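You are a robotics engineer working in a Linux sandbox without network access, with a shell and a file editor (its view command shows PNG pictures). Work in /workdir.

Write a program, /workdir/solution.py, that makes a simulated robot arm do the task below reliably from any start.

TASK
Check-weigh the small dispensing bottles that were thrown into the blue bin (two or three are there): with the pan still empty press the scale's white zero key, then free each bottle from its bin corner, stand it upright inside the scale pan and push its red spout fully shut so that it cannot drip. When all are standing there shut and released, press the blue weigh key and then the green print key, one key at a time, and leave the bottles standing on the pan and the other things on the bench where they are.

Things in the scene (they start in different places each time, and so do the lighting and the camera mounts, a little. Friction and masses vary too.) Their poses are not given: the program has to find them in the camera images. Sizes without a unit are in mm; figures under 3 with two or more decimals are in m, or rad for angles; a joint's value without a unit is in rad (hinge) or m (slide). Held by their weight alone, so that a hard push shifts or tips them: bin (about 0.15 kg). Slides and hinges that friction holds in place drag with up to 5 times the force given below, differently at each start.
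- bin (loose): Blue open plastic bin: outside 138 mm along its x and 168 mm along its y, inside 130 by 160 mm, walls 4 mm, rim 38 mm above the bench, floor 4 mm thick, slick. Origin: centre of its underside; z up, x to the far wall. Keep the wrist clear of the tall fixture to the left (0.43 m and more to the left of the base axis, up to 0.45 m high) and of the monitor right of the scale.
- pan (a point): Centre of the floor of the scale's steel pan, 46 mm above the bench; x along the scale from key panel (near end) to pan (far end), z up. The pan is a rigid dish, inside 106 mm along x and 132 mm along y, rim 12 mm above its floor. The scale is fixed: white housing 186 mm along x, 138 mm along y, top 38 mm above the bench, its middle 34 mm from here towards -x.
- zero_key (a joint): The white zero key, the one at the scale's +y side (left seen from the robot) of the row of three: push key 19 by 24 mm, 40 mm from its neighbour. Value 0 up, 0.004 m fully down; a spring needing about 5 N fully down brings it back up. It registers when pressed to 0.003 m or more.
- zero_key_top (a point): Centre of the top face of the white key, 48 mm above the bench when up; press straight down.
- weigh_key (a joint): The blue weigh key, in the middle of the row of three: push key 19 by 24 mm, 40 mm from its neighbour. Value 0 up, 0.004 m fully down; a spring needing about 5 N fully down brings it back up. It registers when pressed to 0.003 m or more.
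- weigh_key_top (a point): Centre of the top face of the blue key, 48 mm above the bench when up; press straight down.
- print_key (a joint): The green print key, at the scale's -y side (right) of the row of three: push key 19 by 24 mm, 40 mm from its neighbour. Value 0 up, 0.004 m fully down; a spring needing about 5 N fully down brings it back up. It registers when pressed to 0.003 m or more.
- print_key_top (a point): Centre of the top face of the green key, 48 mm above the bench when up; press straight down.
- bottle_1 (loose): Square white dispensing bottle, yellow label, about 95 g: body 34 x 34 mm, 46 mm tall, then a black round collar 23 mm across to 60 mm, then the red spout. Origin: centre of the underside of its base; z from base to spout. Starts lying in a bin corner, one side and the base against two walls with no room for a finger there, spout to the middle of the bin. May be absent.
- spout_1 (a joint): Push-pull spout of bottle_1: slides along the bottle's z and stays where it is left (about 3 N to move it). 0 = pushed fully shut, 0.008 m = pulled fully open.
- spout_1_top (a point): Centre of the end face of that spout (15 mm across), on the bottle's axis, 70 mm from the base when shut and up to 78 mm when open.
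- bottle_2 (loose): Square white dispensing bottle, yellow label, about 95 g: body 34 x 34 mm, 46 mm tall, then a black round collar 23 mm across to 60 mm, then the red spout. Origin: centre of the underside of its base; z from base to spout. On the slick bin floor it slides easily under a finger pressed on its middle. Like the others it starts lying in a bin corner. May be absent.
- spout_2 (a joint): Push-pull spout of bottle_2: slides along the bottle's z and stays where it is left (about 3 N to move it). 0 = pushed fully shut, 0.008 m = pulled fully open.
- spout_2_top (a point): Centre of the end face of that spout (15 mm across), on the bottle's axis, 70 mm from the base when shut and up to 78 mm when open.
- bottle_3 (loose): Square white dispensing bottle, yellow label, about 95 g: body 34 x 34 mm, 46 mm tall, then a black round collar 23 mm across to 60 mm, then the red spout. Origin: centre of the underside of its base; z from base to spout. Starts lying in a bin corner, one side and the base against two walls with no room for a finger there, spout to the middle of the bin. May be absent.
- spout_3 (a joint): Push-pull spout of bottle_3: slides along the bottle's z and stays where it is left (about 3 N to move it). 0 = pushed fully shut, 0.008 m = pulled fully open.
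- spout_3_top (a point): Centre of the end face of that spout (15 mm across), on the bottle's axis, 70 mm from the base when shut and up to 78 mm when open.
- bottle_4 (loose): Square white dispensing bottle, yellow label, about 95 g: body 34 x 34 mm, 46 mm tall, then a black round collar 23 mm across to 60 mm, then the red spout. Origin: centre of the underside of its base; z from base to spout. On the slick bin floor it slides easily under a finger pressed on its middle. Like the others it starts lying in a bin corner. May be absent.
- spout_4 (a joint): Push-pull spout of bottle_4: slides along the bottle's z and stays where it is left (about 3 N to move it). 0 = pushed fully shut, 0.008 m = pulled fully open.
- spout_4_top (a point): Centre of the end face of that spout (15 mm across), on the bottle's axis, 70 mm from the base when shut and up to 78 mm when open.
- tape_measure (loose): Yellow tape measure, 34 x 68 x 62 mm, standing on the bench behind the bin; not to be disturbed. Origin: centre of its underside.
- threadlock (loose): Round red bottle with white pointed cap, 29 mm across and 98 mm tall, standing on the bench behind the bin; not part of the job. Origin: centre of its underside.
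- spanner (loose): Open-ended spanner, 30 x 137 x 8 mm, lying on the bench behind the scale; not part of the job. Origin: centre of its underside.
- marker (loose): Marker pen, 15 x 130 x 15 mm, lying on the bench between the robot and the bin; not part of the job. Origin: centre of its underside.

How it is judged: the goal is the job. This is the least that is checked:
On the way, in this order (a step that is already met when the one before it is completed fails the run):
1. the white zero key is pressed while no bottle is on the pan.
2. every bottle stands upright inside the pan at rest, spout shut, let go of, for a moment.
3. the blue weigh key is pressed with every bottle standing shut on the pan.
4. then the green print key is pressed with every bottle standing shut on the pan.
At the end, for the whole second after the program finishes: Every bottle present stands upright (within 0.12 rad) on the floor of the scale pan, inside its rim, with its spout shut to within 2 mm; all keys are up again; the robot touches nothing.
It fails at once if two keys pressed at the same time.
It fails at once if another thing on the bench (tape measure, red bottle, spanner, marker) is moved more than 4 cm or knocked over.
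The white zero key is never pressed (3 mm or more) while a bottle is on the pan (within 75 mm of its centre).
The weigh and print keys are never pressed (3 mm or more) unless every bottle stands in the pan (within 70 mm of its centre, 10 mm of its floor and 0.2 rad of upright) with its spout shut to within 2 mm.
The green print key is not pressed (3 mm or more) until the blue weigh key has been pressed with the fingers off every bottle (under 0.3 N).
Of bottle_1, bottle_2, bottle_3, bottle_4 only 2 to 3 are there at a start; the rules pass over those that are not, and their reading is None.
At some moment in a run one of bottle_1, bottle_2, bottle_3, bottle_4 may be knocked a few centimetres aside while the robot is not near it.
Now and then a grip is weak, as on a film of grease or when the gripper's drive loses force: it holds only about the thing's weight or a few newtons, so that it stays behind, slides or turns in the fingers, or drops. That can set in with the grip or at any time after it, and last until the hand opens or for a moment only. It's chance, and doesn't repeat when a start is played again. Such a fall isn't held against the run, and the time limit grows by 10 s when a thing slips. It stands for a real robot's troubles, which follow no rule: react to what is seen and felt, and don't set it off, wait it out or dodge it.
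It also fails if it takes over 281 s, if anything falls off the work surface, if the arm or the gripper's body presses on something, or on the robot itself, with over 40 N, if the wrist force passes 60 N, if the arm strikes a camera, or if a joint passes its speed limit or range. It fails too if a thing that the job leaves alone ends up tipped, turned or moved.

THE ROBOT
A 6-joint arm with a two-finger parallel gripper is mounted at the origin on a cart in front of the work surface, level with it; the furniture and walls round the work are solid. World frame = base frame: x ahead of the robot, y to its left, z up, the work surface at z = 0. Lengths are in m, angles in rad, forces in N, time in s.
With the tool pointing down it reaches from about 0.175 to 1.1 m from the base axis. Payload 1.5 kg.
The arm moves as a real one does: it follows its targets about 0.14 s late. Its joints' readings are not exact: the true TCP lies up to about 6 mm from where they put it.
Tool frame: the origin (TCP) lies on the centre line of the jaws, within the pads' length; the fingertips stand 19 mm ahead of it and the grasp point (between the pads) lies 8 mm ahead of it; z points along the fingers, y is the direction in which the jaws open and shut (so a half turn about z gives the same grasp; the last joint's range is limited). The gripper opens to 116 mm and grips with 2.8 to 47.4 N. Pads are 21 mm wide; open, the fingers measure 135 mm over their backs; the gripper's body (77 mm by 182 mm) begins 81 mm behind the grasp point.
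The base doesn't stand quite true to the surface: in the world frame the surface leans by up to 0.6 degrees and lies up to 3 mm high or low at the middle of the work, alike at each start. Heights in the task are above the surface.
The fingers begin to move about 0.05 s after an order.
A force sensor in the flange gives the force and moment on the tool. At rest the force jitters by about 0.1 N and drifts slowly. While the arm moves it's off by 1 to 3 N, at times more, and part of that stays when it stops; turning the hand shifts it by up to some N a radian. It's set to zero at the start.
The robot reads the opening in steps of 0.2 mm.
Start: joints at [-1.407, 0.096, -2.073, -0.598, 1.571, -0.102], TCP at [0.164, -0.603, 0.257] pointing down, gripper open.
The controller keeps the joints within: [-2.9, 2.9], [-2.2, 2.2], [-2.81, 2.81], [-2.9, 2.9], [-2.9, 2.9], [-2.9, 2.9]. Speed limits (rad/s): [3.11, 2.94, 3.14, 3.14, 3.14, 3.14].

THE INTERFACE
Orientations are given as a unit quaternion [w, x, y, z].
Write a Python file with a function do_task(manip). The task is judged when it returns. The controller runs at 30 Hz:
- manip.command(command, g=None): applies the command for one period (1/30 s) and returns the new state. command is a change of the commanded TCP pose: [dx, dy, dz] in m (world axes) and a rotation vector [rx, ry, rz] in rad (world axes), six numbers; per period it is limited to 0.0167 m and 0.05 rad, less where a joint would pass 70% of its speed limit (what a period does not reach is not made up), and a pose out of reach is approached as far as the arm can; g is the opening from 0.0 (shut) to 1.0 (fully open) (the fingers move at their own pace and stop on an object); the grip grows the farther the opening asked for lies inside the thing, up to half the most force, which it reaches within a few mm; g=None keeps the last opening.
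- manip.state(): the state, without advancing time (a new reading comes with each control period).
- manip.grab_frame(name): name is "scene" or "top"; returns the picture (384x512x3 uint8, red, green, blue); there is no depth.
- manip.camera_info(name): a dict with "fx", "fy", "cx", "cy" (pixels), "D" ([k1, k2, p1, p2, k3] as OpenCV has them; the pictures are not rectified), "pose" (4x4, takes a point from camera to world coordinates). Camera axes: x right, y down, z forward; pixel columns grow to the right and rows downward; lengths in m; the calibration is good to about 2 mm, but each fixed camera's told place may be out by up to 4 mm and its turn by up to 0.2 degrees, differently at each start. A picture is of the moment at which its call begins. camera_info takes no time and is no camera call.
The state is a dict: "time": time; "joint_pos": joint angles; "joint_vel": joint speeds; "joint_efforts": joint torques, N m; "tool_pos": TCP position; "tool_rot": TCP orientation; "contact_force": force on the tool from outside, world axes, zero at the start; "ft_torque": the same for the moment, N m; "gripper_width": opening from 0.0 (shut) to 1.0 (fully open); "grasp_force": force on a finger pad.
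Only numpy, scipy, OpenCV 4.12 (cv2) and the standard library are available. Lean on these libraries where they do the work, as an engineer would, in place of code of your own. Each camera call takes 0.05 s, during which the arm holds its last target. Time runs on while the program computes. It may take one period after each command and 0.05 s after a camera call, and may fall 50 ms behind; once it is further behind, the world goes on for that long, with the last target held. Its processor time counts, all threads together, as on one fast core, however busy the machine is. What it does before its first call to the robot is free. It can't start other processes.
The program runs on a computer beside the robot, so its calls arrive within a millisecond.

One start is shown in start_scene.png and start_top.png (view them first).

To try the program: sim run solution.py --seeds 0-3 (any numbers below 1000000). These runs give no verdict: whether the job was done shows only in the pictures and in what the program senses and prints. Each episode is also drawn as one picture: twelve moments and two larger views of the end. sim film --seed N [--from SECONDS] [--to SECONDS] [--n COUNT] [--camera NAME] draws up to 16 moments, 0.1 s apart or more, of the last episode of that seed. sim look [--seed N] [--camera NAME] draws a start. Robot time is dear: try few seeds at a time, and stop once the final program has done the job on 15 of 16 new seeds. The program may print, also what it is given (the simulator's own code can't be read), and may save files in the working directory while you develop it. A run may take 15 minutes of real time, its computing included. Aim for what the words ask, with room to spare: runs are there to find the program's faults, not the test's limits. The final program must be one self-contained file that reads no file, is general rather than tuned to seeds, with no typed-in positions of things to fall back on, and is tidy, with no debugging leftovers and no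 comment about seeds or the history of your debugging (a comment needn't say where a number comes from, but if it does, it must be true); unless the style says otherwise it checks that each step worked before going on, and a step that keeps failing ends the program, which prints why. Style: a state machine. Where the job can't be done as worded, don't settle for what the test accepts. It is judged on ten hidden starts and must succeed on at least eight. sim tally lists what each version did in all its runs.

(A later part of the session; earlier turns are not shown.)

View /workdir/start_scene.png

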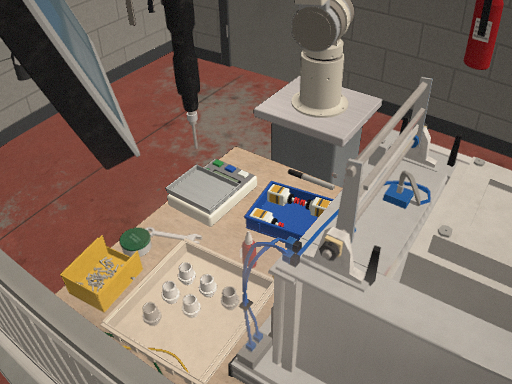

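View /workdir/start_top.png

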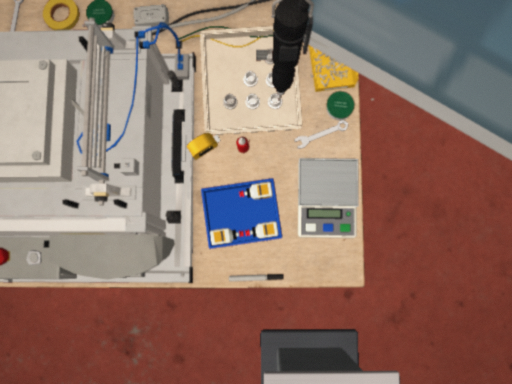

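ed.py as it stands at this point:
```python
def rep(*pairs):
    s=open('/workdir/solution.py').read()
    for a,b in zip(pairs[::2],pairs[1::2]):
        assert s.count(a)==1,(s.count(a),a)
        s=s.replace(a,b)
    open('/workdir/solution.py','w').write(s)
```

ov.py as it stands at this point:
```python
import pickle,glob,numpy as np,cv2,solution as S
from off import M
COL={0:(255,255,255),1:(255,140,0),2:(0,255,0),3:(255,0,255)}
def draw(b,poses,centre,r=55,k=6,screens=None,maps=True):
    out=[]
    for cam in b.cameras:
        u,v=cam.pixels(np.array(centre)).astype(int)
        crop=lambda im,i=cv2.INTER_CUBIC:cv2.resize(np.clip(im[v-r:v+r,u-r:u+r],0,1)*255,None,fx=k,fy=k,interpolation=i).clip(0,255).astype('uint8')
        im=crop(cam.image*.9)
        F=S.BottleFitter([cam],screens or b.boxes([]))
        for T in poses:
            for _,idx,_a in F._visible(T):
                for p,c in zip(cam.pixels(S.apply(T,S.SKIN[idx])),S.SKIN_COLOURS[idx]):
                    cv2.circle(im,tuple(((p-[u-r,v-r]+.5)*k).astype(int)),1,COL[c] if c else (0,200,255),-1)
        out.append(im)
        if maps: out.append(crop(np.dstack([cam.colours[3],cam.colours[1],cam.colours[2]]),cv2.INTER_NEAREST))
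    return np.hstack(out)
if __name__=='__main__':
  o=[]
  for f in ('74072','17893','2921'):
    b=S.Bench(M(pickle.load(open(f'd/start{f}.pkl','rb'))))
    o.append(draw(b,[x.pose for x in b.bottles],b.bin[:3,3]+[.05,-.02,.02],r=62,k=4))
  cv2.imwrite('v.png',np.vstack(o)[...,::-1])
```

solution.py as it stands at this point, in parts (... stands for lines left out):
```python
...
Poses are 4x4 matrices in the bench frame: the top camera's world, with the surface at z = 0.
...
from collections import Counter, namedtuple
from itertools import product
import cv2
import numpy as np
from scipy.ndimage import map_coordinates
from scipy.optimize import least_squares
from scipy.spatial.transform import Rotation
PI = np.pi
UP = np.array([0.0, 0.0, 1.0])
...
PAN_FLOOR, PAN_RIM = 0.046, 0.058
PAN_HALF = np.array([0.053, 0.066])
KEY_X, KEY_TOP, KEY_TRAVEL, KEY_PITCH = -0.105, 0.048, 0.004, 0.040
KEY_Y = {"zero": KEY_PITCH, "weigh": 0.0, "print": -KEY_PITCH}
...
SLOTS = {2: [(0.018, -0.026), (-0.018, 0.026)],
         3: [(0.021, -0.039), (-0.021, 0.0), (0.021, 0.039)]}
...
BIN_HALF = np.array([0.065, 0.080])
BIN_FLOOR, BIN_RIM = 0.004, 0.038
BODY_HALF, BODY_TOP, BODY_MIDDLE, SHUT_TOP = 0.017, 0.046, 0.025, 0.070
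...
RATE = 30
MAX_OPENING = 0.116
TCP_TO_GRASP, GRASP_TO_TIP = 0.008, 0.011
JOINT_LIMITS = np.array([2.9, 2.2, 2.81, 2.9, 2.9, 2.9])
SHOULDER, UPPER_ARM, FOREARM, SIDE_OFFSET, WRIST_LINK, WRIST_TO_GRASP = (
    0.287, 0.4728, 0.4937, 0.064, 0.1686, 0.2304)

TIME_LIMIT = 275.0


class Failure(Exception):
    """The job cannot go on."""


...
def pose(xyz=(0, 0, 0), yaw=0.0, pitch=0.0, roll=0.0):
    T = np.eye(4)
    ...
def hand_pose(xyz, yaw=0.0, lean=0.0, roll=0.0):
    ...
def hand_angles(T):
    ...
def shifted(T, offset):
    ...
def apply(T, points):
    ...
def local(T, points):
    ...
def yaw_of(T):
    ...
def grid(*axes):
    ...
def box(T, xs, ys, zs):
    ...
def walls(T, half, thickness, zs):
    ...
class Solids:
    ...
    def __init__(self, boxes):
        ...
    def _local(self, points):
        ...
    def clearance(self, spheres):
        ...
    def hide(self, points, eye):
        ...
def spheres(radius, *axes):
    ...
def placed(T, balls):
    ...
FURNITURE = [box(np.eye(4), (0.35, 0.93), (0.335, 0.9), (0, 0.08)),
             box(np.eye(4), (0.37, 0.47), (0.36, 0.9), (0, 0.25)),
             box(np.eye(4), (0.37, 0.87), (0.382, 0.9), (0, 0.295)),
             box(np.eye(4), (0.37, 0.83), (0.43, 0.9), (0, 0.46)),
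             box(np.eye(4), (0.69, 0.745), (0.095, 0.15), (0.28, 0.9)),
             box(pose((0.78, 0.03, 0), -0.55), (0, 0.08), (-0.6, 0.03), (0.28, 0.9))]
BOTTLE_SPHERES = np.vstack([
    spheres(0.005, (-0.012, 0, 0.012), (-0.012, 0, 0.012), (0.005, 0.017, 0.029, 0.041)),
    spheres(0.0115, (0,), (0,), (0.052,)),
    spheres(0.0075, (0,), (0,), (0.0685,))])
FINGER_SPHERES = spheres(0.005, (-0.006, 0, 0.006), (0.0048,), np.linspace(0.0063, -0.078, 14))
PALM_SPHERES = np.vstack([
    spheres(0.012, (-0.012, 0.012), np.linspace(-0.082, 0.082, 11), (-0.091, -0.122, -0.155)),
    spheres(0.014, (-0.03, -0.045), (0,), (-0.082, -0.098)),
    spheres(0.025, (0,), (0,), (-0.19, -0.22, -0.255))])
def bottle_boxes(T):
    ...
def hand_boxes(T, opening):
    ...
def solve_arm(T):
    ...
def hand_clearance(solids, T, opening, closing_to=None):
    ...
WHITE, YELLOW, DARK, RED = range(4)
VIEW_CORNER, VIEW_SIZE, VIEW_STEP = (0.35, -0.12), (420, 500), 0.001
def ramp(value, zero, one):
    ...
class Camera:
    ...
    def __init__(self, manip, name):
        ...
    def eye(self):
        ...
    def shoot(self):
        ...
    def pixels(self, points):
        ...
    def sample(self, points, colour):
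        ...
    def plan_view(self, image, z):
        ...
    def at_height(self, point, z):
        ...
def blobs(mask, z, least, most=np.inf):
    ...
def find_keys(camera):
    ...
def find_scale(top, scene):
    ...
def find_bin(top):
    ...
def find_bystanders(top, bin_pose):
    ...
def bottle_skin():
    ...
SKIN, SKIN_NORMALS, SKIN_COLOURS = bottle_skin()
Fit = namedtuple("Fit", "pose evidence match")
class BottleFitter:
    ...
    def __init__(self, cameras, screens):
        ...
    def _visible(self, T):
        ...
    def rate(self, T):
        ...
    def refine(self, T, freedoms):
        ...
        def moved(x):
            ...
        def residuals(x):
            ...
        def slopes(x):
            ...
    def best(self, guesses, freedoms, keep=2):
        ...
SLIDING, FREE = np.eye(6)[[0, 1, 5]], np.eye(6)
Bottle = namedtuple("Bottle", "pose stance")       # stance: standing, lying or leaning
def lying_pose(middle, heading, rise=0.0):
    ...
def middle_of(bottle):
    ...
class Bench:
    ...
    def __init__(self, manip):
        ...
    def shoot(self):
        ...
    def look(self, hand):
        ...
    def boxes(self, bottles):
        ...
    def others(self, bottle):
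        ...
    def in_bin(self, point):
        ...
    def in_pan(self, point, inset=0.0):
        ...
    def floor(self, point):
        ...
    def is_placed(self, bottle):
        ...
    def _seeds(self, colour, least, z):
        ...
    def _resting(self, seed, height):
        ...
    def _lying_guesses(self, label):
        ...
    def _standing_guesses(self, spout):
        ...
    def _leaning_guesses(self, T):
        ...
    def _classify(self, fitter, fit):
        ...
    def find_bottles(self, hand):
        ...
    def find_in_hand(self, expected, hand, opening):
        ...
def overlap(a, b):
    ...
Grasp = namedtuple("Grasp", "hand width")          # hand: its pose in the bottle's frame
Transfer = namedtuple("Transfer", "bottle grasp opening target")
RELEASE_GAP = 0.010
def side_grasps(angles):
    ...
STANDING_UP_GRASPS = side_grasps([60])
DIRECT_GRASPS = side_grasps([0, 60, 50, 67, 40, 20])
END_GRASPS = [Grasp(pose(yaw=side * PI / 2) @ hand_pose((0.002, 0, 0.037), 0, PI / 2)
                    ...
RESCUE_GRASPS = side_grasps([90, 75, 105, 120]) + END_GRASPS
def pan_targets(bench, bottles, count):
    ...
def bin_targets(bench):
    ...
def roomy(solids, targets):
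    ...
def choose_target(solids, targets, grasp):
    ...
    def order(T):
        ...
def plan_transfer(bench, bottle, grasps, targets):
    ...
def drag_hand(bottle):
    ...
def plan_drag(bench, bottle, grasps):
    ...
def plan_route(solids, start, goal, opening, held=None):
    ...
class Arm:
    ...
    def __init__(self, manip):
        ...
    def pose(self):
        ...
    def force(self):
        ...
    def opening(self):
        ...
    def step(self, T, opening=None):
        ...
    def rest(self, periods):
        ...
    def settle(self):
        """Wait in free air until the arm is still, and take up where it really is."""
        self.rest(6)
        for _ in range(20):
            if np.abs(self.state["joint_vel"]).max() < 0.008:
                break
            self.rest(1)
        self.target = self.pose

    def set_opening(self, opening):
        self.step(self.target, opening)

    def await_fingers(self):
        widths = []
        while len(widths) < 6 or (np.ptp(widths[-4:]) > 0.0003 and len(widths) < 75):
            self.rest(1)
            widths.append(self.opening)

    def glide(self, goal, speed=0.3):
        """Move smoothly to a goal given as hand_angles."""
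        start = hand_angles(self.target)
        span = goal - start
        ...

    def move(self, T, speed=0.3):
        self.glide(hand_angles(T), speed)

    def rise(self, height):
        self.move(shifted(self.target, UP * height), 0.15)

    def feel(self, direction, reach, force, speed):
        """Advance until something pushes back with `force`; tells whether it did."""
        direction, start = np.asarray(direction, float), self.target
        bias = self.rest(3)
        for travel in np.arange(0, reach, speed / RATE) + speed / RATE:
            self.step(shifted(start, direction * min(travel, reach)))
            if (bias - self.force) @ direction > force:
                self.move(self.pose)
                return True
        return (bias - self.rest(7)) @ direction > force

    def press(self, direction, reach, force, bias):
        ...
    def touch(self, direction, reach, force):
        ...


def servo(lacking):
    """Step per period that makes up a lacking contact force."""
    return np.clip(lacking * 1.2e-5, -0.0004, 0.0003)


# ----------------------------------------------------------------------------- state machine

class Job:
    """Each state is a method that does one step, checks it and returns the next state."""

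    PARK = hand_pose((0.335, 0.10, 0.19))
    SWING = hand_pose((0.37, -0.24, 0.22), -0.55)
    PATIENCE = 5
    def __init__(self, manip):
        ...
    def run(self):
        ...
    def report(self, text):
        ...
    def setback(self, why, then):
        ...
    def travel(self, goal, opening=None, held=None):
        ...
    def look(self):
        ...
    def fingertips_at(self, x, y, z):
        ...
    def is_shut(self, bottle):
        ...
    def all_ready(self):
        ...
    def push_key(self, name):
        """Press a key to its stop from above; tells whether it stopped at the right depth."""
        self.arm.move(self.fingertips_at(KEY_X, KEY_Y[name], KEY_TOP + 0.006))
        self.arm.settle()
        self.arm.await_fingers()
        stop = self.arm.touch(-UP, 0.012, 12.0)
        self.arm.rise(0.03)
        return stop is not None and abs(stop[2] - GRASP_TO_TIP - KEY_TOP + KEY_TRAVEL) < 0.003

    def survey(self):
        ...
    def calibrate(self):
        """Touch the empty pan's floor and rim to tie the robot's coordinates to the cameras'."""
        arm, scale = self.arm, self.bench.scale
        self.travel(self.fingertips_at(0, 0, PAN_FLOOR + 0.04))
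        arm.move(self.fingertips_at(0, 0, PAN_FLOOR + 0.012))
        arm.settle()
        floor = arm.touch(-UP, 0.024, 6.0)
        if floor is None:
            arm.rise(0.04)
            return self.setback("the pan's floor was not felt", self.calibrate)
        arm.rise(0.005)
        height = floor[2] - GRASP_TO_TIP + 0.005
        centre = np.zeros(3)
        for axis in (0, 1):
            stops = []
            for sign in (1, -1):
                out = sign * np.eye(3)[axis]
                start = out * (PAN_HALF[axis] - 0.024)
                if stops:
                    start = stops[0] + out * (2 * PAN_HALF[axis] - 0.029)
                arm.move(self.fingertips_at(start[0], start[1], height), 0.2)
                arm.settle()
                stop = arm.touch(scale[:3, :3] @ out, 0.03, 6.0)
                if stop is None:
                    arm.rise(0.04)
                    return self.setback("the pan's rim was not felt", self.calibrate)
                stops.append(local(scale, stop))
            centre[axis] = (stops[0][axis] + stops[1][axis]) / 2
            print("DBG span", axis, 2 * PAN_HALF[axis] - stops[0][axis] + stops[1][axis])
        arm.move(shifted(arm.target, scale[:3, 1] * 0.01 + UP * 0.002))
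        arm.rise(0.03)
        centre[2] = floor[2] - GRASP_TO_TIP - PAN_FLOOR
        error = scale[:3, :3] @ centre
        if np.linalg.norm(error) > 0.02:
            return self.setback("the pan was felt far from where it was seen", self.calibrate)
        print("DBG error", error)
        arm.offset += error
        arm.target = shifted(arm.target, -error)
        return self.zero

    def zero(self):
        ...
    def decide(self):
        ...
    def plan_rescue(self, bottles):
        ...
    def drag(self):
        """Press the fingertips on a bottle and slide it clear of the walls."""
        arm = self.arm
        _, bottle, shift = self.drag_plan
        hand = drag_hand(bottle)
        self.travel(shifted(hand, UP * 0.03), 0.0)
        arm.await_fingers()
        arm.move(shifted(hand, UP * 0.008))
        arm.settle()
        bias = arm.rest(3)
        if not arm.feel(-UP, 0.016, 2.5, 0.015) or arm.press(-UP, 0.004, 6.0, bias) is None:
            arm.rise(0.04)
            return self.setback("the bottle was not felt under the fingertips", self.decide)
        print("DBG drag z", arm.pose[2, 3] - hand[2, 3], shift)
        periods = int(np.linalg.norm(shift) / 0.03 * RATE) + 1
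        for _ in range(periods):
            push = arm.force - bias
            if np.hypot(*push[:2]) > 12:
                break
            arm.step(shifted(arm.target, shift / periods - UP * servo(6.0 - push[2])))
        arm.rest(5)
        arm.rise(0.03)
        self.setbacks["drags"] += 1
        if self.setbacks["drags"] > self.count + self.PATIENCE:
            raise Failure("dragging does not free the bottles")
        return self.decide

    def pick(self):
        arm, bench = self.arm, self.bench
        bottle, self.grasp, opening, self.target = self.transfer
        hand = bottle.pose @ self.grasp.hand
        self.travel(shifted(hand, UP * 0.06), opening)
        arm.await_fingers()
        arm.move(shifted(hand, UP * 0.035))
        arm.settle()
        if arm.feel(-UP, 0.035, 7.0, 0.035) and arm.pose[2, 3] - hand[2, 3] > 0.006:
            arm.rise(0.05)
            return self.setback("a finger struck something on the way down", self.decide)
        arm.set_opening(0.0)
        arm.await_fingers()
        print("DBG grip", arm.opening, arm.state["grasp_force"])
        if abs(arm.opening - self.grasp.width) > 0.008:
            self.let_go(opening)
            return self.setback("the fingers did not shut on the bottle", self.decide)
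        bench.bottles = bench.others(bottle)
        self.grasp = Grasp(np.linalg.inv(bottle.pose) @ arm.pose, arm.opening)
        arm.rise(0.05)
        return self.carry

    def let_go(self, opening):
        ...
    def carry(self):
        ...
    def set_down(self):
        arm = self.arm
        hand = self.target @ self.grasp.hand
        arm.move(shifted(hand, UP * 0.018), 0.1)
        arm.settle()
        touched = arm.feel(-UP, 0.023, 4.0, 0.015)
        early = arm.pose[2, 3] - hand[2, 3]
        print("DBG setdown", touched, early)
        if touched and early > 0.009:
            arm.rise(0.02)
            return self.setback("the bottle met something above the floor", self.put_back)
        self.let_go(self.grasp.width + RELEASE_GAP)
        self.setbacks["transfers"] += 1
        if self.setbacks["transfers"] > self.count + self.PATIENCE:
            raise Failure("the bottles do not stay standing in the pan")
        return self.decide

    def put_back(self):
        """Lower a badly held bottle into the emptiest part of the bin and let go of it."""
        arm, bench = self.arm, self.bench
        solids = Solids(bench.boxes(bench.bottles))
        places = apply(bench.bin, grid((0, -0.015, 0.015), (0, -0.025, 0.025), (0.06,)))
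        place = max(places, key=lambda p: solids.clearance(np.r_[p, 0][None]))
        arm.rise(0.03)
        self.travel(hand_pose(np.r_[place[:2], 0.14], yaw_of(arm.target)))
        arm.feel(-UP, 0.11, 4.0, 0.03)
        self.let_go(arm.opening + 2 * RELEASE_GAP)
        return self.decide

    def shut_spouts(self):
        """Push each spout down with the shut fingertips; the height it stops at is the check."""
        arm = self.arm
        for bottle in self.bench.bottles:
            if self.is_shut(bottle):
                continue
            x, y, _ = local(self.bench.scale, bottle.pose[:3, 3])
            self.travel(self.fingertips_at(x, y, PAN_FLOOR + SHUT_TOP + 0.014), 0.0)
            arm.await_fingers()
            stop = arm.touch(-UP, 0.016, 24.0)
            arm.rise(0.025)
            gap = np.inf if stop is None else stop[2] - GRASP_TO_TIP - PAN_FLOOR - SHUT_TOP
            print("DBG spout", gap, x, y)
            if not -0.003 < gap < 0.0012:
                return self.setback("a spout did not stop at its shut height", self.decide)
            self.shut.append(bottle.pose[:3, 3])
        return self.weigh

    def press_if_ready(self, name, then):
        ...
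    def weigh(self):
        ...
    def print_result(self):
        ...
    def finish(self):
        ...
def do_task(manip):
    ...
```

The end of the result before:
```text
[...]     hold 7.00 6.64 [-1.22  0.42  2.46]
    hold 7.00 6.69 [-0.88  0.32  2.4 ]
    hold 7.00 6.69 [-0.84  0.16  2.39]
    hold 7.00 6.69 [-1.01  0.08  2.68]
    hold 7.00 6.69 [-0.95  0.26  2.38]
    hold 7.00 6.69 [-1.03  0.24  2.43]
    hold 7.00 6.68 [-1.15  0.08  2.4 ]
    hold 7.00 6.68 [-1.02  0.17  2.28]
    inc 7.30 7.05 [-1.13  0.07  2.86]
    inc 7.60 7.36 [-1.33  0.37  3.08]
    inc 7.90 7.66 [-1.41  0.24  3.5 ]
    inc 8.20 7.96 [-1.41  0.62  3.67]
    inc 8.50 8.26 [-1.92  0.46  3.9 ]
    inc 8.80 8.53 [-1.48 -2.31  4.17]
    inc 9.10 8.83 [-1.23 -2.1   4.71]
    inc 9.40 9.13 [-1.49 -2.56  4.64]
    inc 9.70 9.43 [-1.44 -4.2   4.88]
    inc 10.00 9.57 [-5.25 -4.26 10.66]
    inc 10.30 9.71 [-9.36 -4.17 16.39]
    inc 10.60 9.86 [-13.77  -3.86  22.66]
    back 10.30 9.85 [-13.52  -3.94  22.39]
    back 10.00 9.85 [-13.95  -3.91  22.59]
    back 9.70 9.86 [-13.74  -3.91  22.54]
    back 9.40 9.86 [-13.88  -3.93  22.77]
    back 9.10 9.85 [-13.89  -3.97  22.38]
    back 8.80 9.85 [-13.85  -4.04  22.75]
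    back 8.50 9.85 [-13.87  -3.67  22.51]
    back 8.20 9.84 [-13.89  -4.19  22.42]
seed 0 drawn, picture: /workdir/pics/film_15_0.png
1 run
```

```bash
cd /workdir; python3 - <<'E'
from ed import rep
s=open('solution.py').read()
a=s.index("    def feel(self");b=s.index("# ----------------------------------------------------------------------------- state machine")
s=s[:a]+'''    def feel(self, direction, reach, force, speed=TOUCH_SPEED):
        """Creep on until something pushes back with `force`, more slowly from half of it.
        Returns the position there, or None if nothing does within `reach`."""
        direction, start = np.asarray(direction, float), self.target
        bias = self.rest(3)
        travel = 0.0
        while travel < reach:
            push = bias - self.force
            if push @ direction > force or np.linalg.norm(push) > force + 12:
                self.rest(3)
                return self.pose[:3, 3]
            travel += (speed if push @ direction < force / 2 else LOADING_SPEED) / RATE
            self.step(shifted(start, direction * travel))
        return None

    def slide(self, shift, bias):
        """Move level by `shift` while keeping a moderate downward force on the fingertips."""
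        periods = int(np.linalg.norm(shift) / SLIDE_SPEED * RATE) + 1
        log = []
        for part in np.diff(np.sin(np.linspace(0, PI / 2, periods + 10)) ** 2):
            push = self.force - bias
            log.append(push)
            if np.linalg.norm(push) > 38:
                break
            lift = np.clip((push[2] - 8.0) * 0.0004, -0.003, 0.008) / RATE
            self.step(shifted(self.target, shift * part + UP * lift))
        self.rest(3)
        print("DBG slide", np.array(log)[::3, 2].round().astype(int), np.linalg.norm(log, axis=1).max())


'''+s[b:]
open('solution.py','w').write(s)
rep("TIME_LIMIT = 275.0","""# Contacts are stiff and the arm lags, so anything that may be touched is approached slowly.
TOUCH_SPEED, LOADING_SPEED, SLIDE_SPEED = 0.004, 0.002, 0.015

TIME_LIMIT = 275.0""",
'''"""Wait in free air until the arm is still, and take up where it really is."""''','''"""Wait in free air until the arm is still; make up for any command it fell short of."""''',
"""            self.rest(1)
        self.target = self.pose
""","""            self.rest(1)
        goal = self.target
        if np.abs(self.pose - goal)[:3, 3].max() > 0.002 or np.abs(self.pose - goal).max() > 0.02:
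            print("DBG resync", (self.pose - goal)[:3, 3])
            self.target = self.pose
            self.move(goal)
            self.rest(8)
""",
"KEY_TOP + 0.006))","KEY_TOP + 0.004))",
"stop = self.arm.touch(-UP, 0.012, 12.0)","stop = self.arm.feel(-UP, 0.013, 9.0)\n        print('DBG key', stop is not None and stop[2] - GRASP_TO_TIP - KEY_TOP + KEY_TRAVEL)",
"floor = arm.touch(-UP, 0.024, 6.0)","floor = arm.feel(-UP, 0.024, 3.5)",
"arm.rise(0.005)\n        height = floor[2] - GRASP_TO_TIP + 0.005","arm.rise(0.007)\n        height = floor[2] - GRASP_TO_TIP + 0.005",
"stop = arm.touch(scale[:3, :3] @ out, 0.03, 6.0)","stop = arm.feel(scale[:3, :3] @ out, 0.03, 3.5)",
"arm.move(shifted(hand, UP * 0.008))","arm.move(shifted(hand, UP * 0.005))",
"if not arm.feel(-UP, 0.016, 2.5, 0.015) or arm.press(-UP, 0.004, 6.0, bias) is None:","if arm.feel(-UP, 0.011, 3.5) is None:",
"""        periods = int(np.linalg.norm(shift) / 0.03 * RATE) + 1
        for _ in range(periods):
            push = arm.force - bias
            if np.hypot(*push[:2]) > 12:
                break
            arm.step(shifted(arm.target, shift / periods - UP * servo(6.0 - push[2])))
        arm.rest(5)
""","        arm.slide(shift, bias)\n",
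"""        arm.move(shifted(hand, UP * 0.035))
        arm.settle()
        if arm.feel(-UP, 0.035, 7.0, 0.035) and arm.pose[2, 3] - hand[2, 3] > 0.006:
            arm.rise(0.05)
            return self.setback("a finger struck something on the way down", self.decide)
""","""        # The fingertips go slowly past the level at which they could land on a bottle or rim.
        plain = bottle.stance == "lying" and bench.in_bin(middle_of(bottle))
        arm.move(shifted(hand, UP * (0.031 if plain else 0.038)))
        arm.settle()
        stop = arm.feel(-UP, 0.010 if plain else 0.038, 5.0, 0.005)
        if stop is None:
            arm.move(hand, 0.05)
            arm.settle()
        elif stop[2] - hand[2, 3] > 0.006:
            arm.rise(0.05)
            return self.setback("a finger struck something on the way down", self.decide)
""",
"""        arm.move(shifted(hand, UP * 0.018), 0.1)
        arm.settle()
        touched = arm.feel(-UP, 0.023, 4.0, 0.015)
""","""        arm.move(shifted(hand, UP * 0.014), 0.1)
        arm.settle()
        touched = arm.feel(-UP, 0.019, 3.5, 0.005) is not None
""",
"        arm.feel(-UP, 0.11, 4.0, 0.03)\n","        arm.rise(-0.06)\n        arm.settle()\n        arm.feel(-UP, 0.05, 3.5, 0.006)\n",
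"SHUT_TOP + 0.014), 0.0)","SHUT_TOP + 0.012), 0.0)",
"stop = arm.touch(-UP, 0.016, 24.0)","stop = arm.feel(-UP, 0.018, 20.0)")
E
python3 mk.py; time sim run dev.py --seeds 0
```

```text
seed 0: ran (134.68 s, 2.88 s of it while the program computed)
  peaks (forces smoothed over 0.04 s; joint_speed as a share of its limit): {'wrist_N': 21.74, 'joint_speed': 0.54}
  printed:
    REC 51425
       0.0 s  survey
       see [('ly', (48, -55, 21), 1.58), ('ly', (47, 54, 21), -1.56)]
       0.7 s  2 bottles
       2.3 s  calibrate
    DBG span 0 0.020975353321053755
    DBG span 1 0.017968087955496953
    DBG error [ 0.0006 -0.0018  0.0033]
      25.6 s  zero
    DBG key -0.0013746869137629299
      31.0 s  decide
       see [('ly', (48, -55, 21), 1.58), ('ly', (47, 54, 21), -1.56)]
      33.0 s  drag
    DBG drag z 0.00040886298827744194 [-0.0331  0.0141  0.    ]
    DBG slide [ 6  6  6  5  4  7  9 12 16 18 15 14 14 13 12 11 11 10 10 10 10  9  8  9
      8  9  8  8] 19.511617297939225
      41.1 s  decide
       see [('ly', (36, -50, 21), 1.57), ('ly', (46, 53, 21), -1.65)]
      44.0 s  drag
    DBG drag z 0.00010810460309850639 [-0.0218  0.01    0.    ]
    DBG slide [ 6  7  6  5  5  7 10 14 18 16 14 13 13 13 12 10 10 10 10  9] 18.752171900535608
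      51.5 s  decide
       see [('ly', (36, -46, 21), 1.58), ('ly', (-8, 56, 21), -1.76)]
      54.1 s  pick
    DBG grip 0.034023133942423726 23.56222540140152
      61.1 s  carry
    DBG inhand 0.005388809353541258 [ 0.0005 -0.0014 -0.001 ]
      64.0 s  set_down
    DBG setdown True 0.0028279446781979273
      68.4 s  decide
       see [('ly', (36, -46, 21), 1.58), ('st', (18, -28, 71), 0.0)]
      72.6 s  drag
    DBG drag z -8.343547882086466e-05 [-0.0171 -0.0056  0.    ]
    DBG slide [ 7  7  6  4  7 10 14 16 15 14 13 12 12 11 11 10] 17.011988284763948
      79.7 s  decide
       see [('ly', (24, -51, 21), 1.57), ('st', (18, -28, 71), 0.0)]
      82.1 s  pick
    DBG grip 0.034023133942423726 23.49921315908432
      89.4 s  carry
    DBG inhand 0.05940134922705214 [ 0.0009 -0.0047  0.0018]
      94.7 s  set_down
    DBG setdown True -0.002257706554363345
     100.0 s  decide
       see [('st', (-18, 23, 71), 0.0), ('st', (18, -28, 71), 0.0)]
     103.5 s  shut_spouts
    DBG spout 1.9982238365967575e-05 -0.017883799845148002 0.023313815972240012
    DBG spout 0.0006580849907446285 0.01836061038972699 -0.028359943243139552
     118.3 s  weigh
    DBG resync [ 0.0009 -0.0006  0.0022]
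       see [('st', (-18, 24, 71), 0.0), ('st', (19, -29, 71), 0.0)]
    DBG resync [-0.0015  0.0003 -0.0023]
    DBG key -0.0013814550724538
     125.9 s  print_result
       see [('st', (-18, 24, 71), 0.0), ('st', (19, -29, 71), 0.0)]
    DBG key -0.0015391474490567027
     131.5 s  finish
       see [('st', (-18, 24, 71), 0.0), ('st', (19, -29, 71), 0.0)]
     133.2 s  done
seed 0 drawn, picture: /workdir/pics/film_16_0.png
1 run

real	1m24.970s
user	0m0.029s
sys	0m0.012s
```

View /workdir/pics/film_16_0.png

```bash
cd /workdir; cat > rv.py <<'E'
import pickle,sys,numpy as np,cv2,solution as S
from ov import draw
np.set_printoptions(precision=4,suppress=True,linewidth=170)
class R:
    def __init__(s,n):
        s.r=pickle.load(open(f'd/rec{n}.pkl','rb'));s.i=0
    def camera_info(s,n): return s.r[n+'_info']
    def grab_frame(s,n):
        t,m,f=s.r['frames'][s.i];assert m==n;s.i+=1;s.t=t;return f
def bench(n):
    m=R(n);return m,S.Bench(m)
if __name__=='__main__':
    m,b=bench(sys.argv[1]);o=[]
    for a in sys.argv[2:]:
        if a[0]=='h':
            i,e,h,op,bn,bs,res=m.r['hands'][int(a[1:])];m.i=i-4;b.shoot();b.bin=bn;b.bottles=[S.Bottle(*x) for x in bs]
            res=b.find_in_hand(e,h,op);sc=b.boxes(b.bottles)+S.hand_boxes(h,op)
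            im=draw(b,[e if res is None else res],h[:3,3]+[0,.02,.02],r=40,k=6,screens=sc)
            for j,cam in enumerate(b.cameras):
                c=cam.pixels(h[:3,3]+[0,.02,.02]).astype(int)-40
                for T,half in S.hand_boxes(h,op):
                    G=S.grid(*[(-1,1)]*3);P=((cam.pixels(S.apply(T,G*half))-c+.5)*6).astype(int)
                    sub=np.ascontiguousarray(im[:,j*960:j*960+480])
                    for p in range(8):
                        for q in range(p):
                            if np.abs(G[p]-G[q]).sum()==2: cv2.line(sub,tuple(P[p]),tuple(P[q]),(255,0,0),1)
                    im[:,j*960:j*960+480]=sub
            print(a,m.t,res is not None and S.BottleFitter(b.cameras,sc).rate(res)[1:])
        else:
            i,hand,bn,bs=m.r['looks'][int(a)];m.i=i-4;b.bin=bn;b.look(hand)
            print(a,m.t,[(x.stance,S.middle_of(x),x.pose[:3,2],np.round(S.BottleFitter(b.cameras,b.boxes(b.others(x))+hand).rate(x.pose)[1:],2)) for x in b.bottles])
            im=draw(b,[x.pose for x in b.bottles],(b.bin[:3,3]+b.scale[:3,3])/2+[0,0,.04],r=80,k=6,maps=False)
        o.append(im)
    cv2.imwrite('v.png',np.vstack(o)[...,::-1])
E
python3 rv.py 51425 h0 h1 7
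```

View /workdir/v.png

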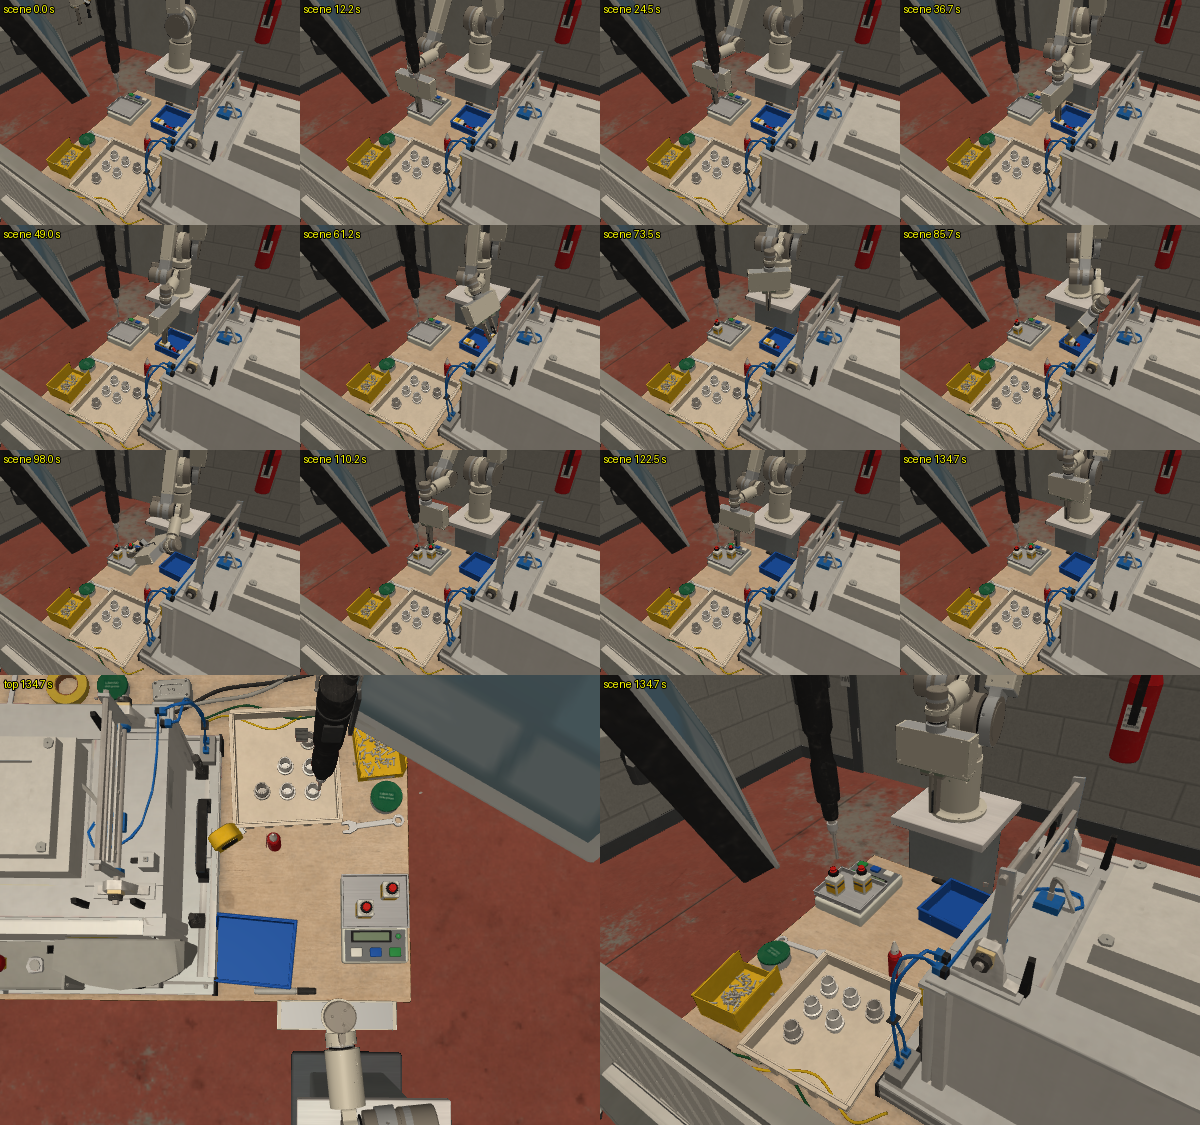

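```text
h0 63.9667 (np.float64(335.9866818678196), np.float64(0.7797373746606439))
h1 94.6833 (np.float64(558.0513443674433), np.float64(0.7720180081176722))
7 121.175 [('standing', array([0.5406, 0.0242, 0.071 ]), array([0., 0., 1.]), array([814.81,   0.66])), ('standing', array([ 0.5788, -0.028 ,  0.071 ]), array([0., 0., 1.]), array([692.22,   0.67]))]
```

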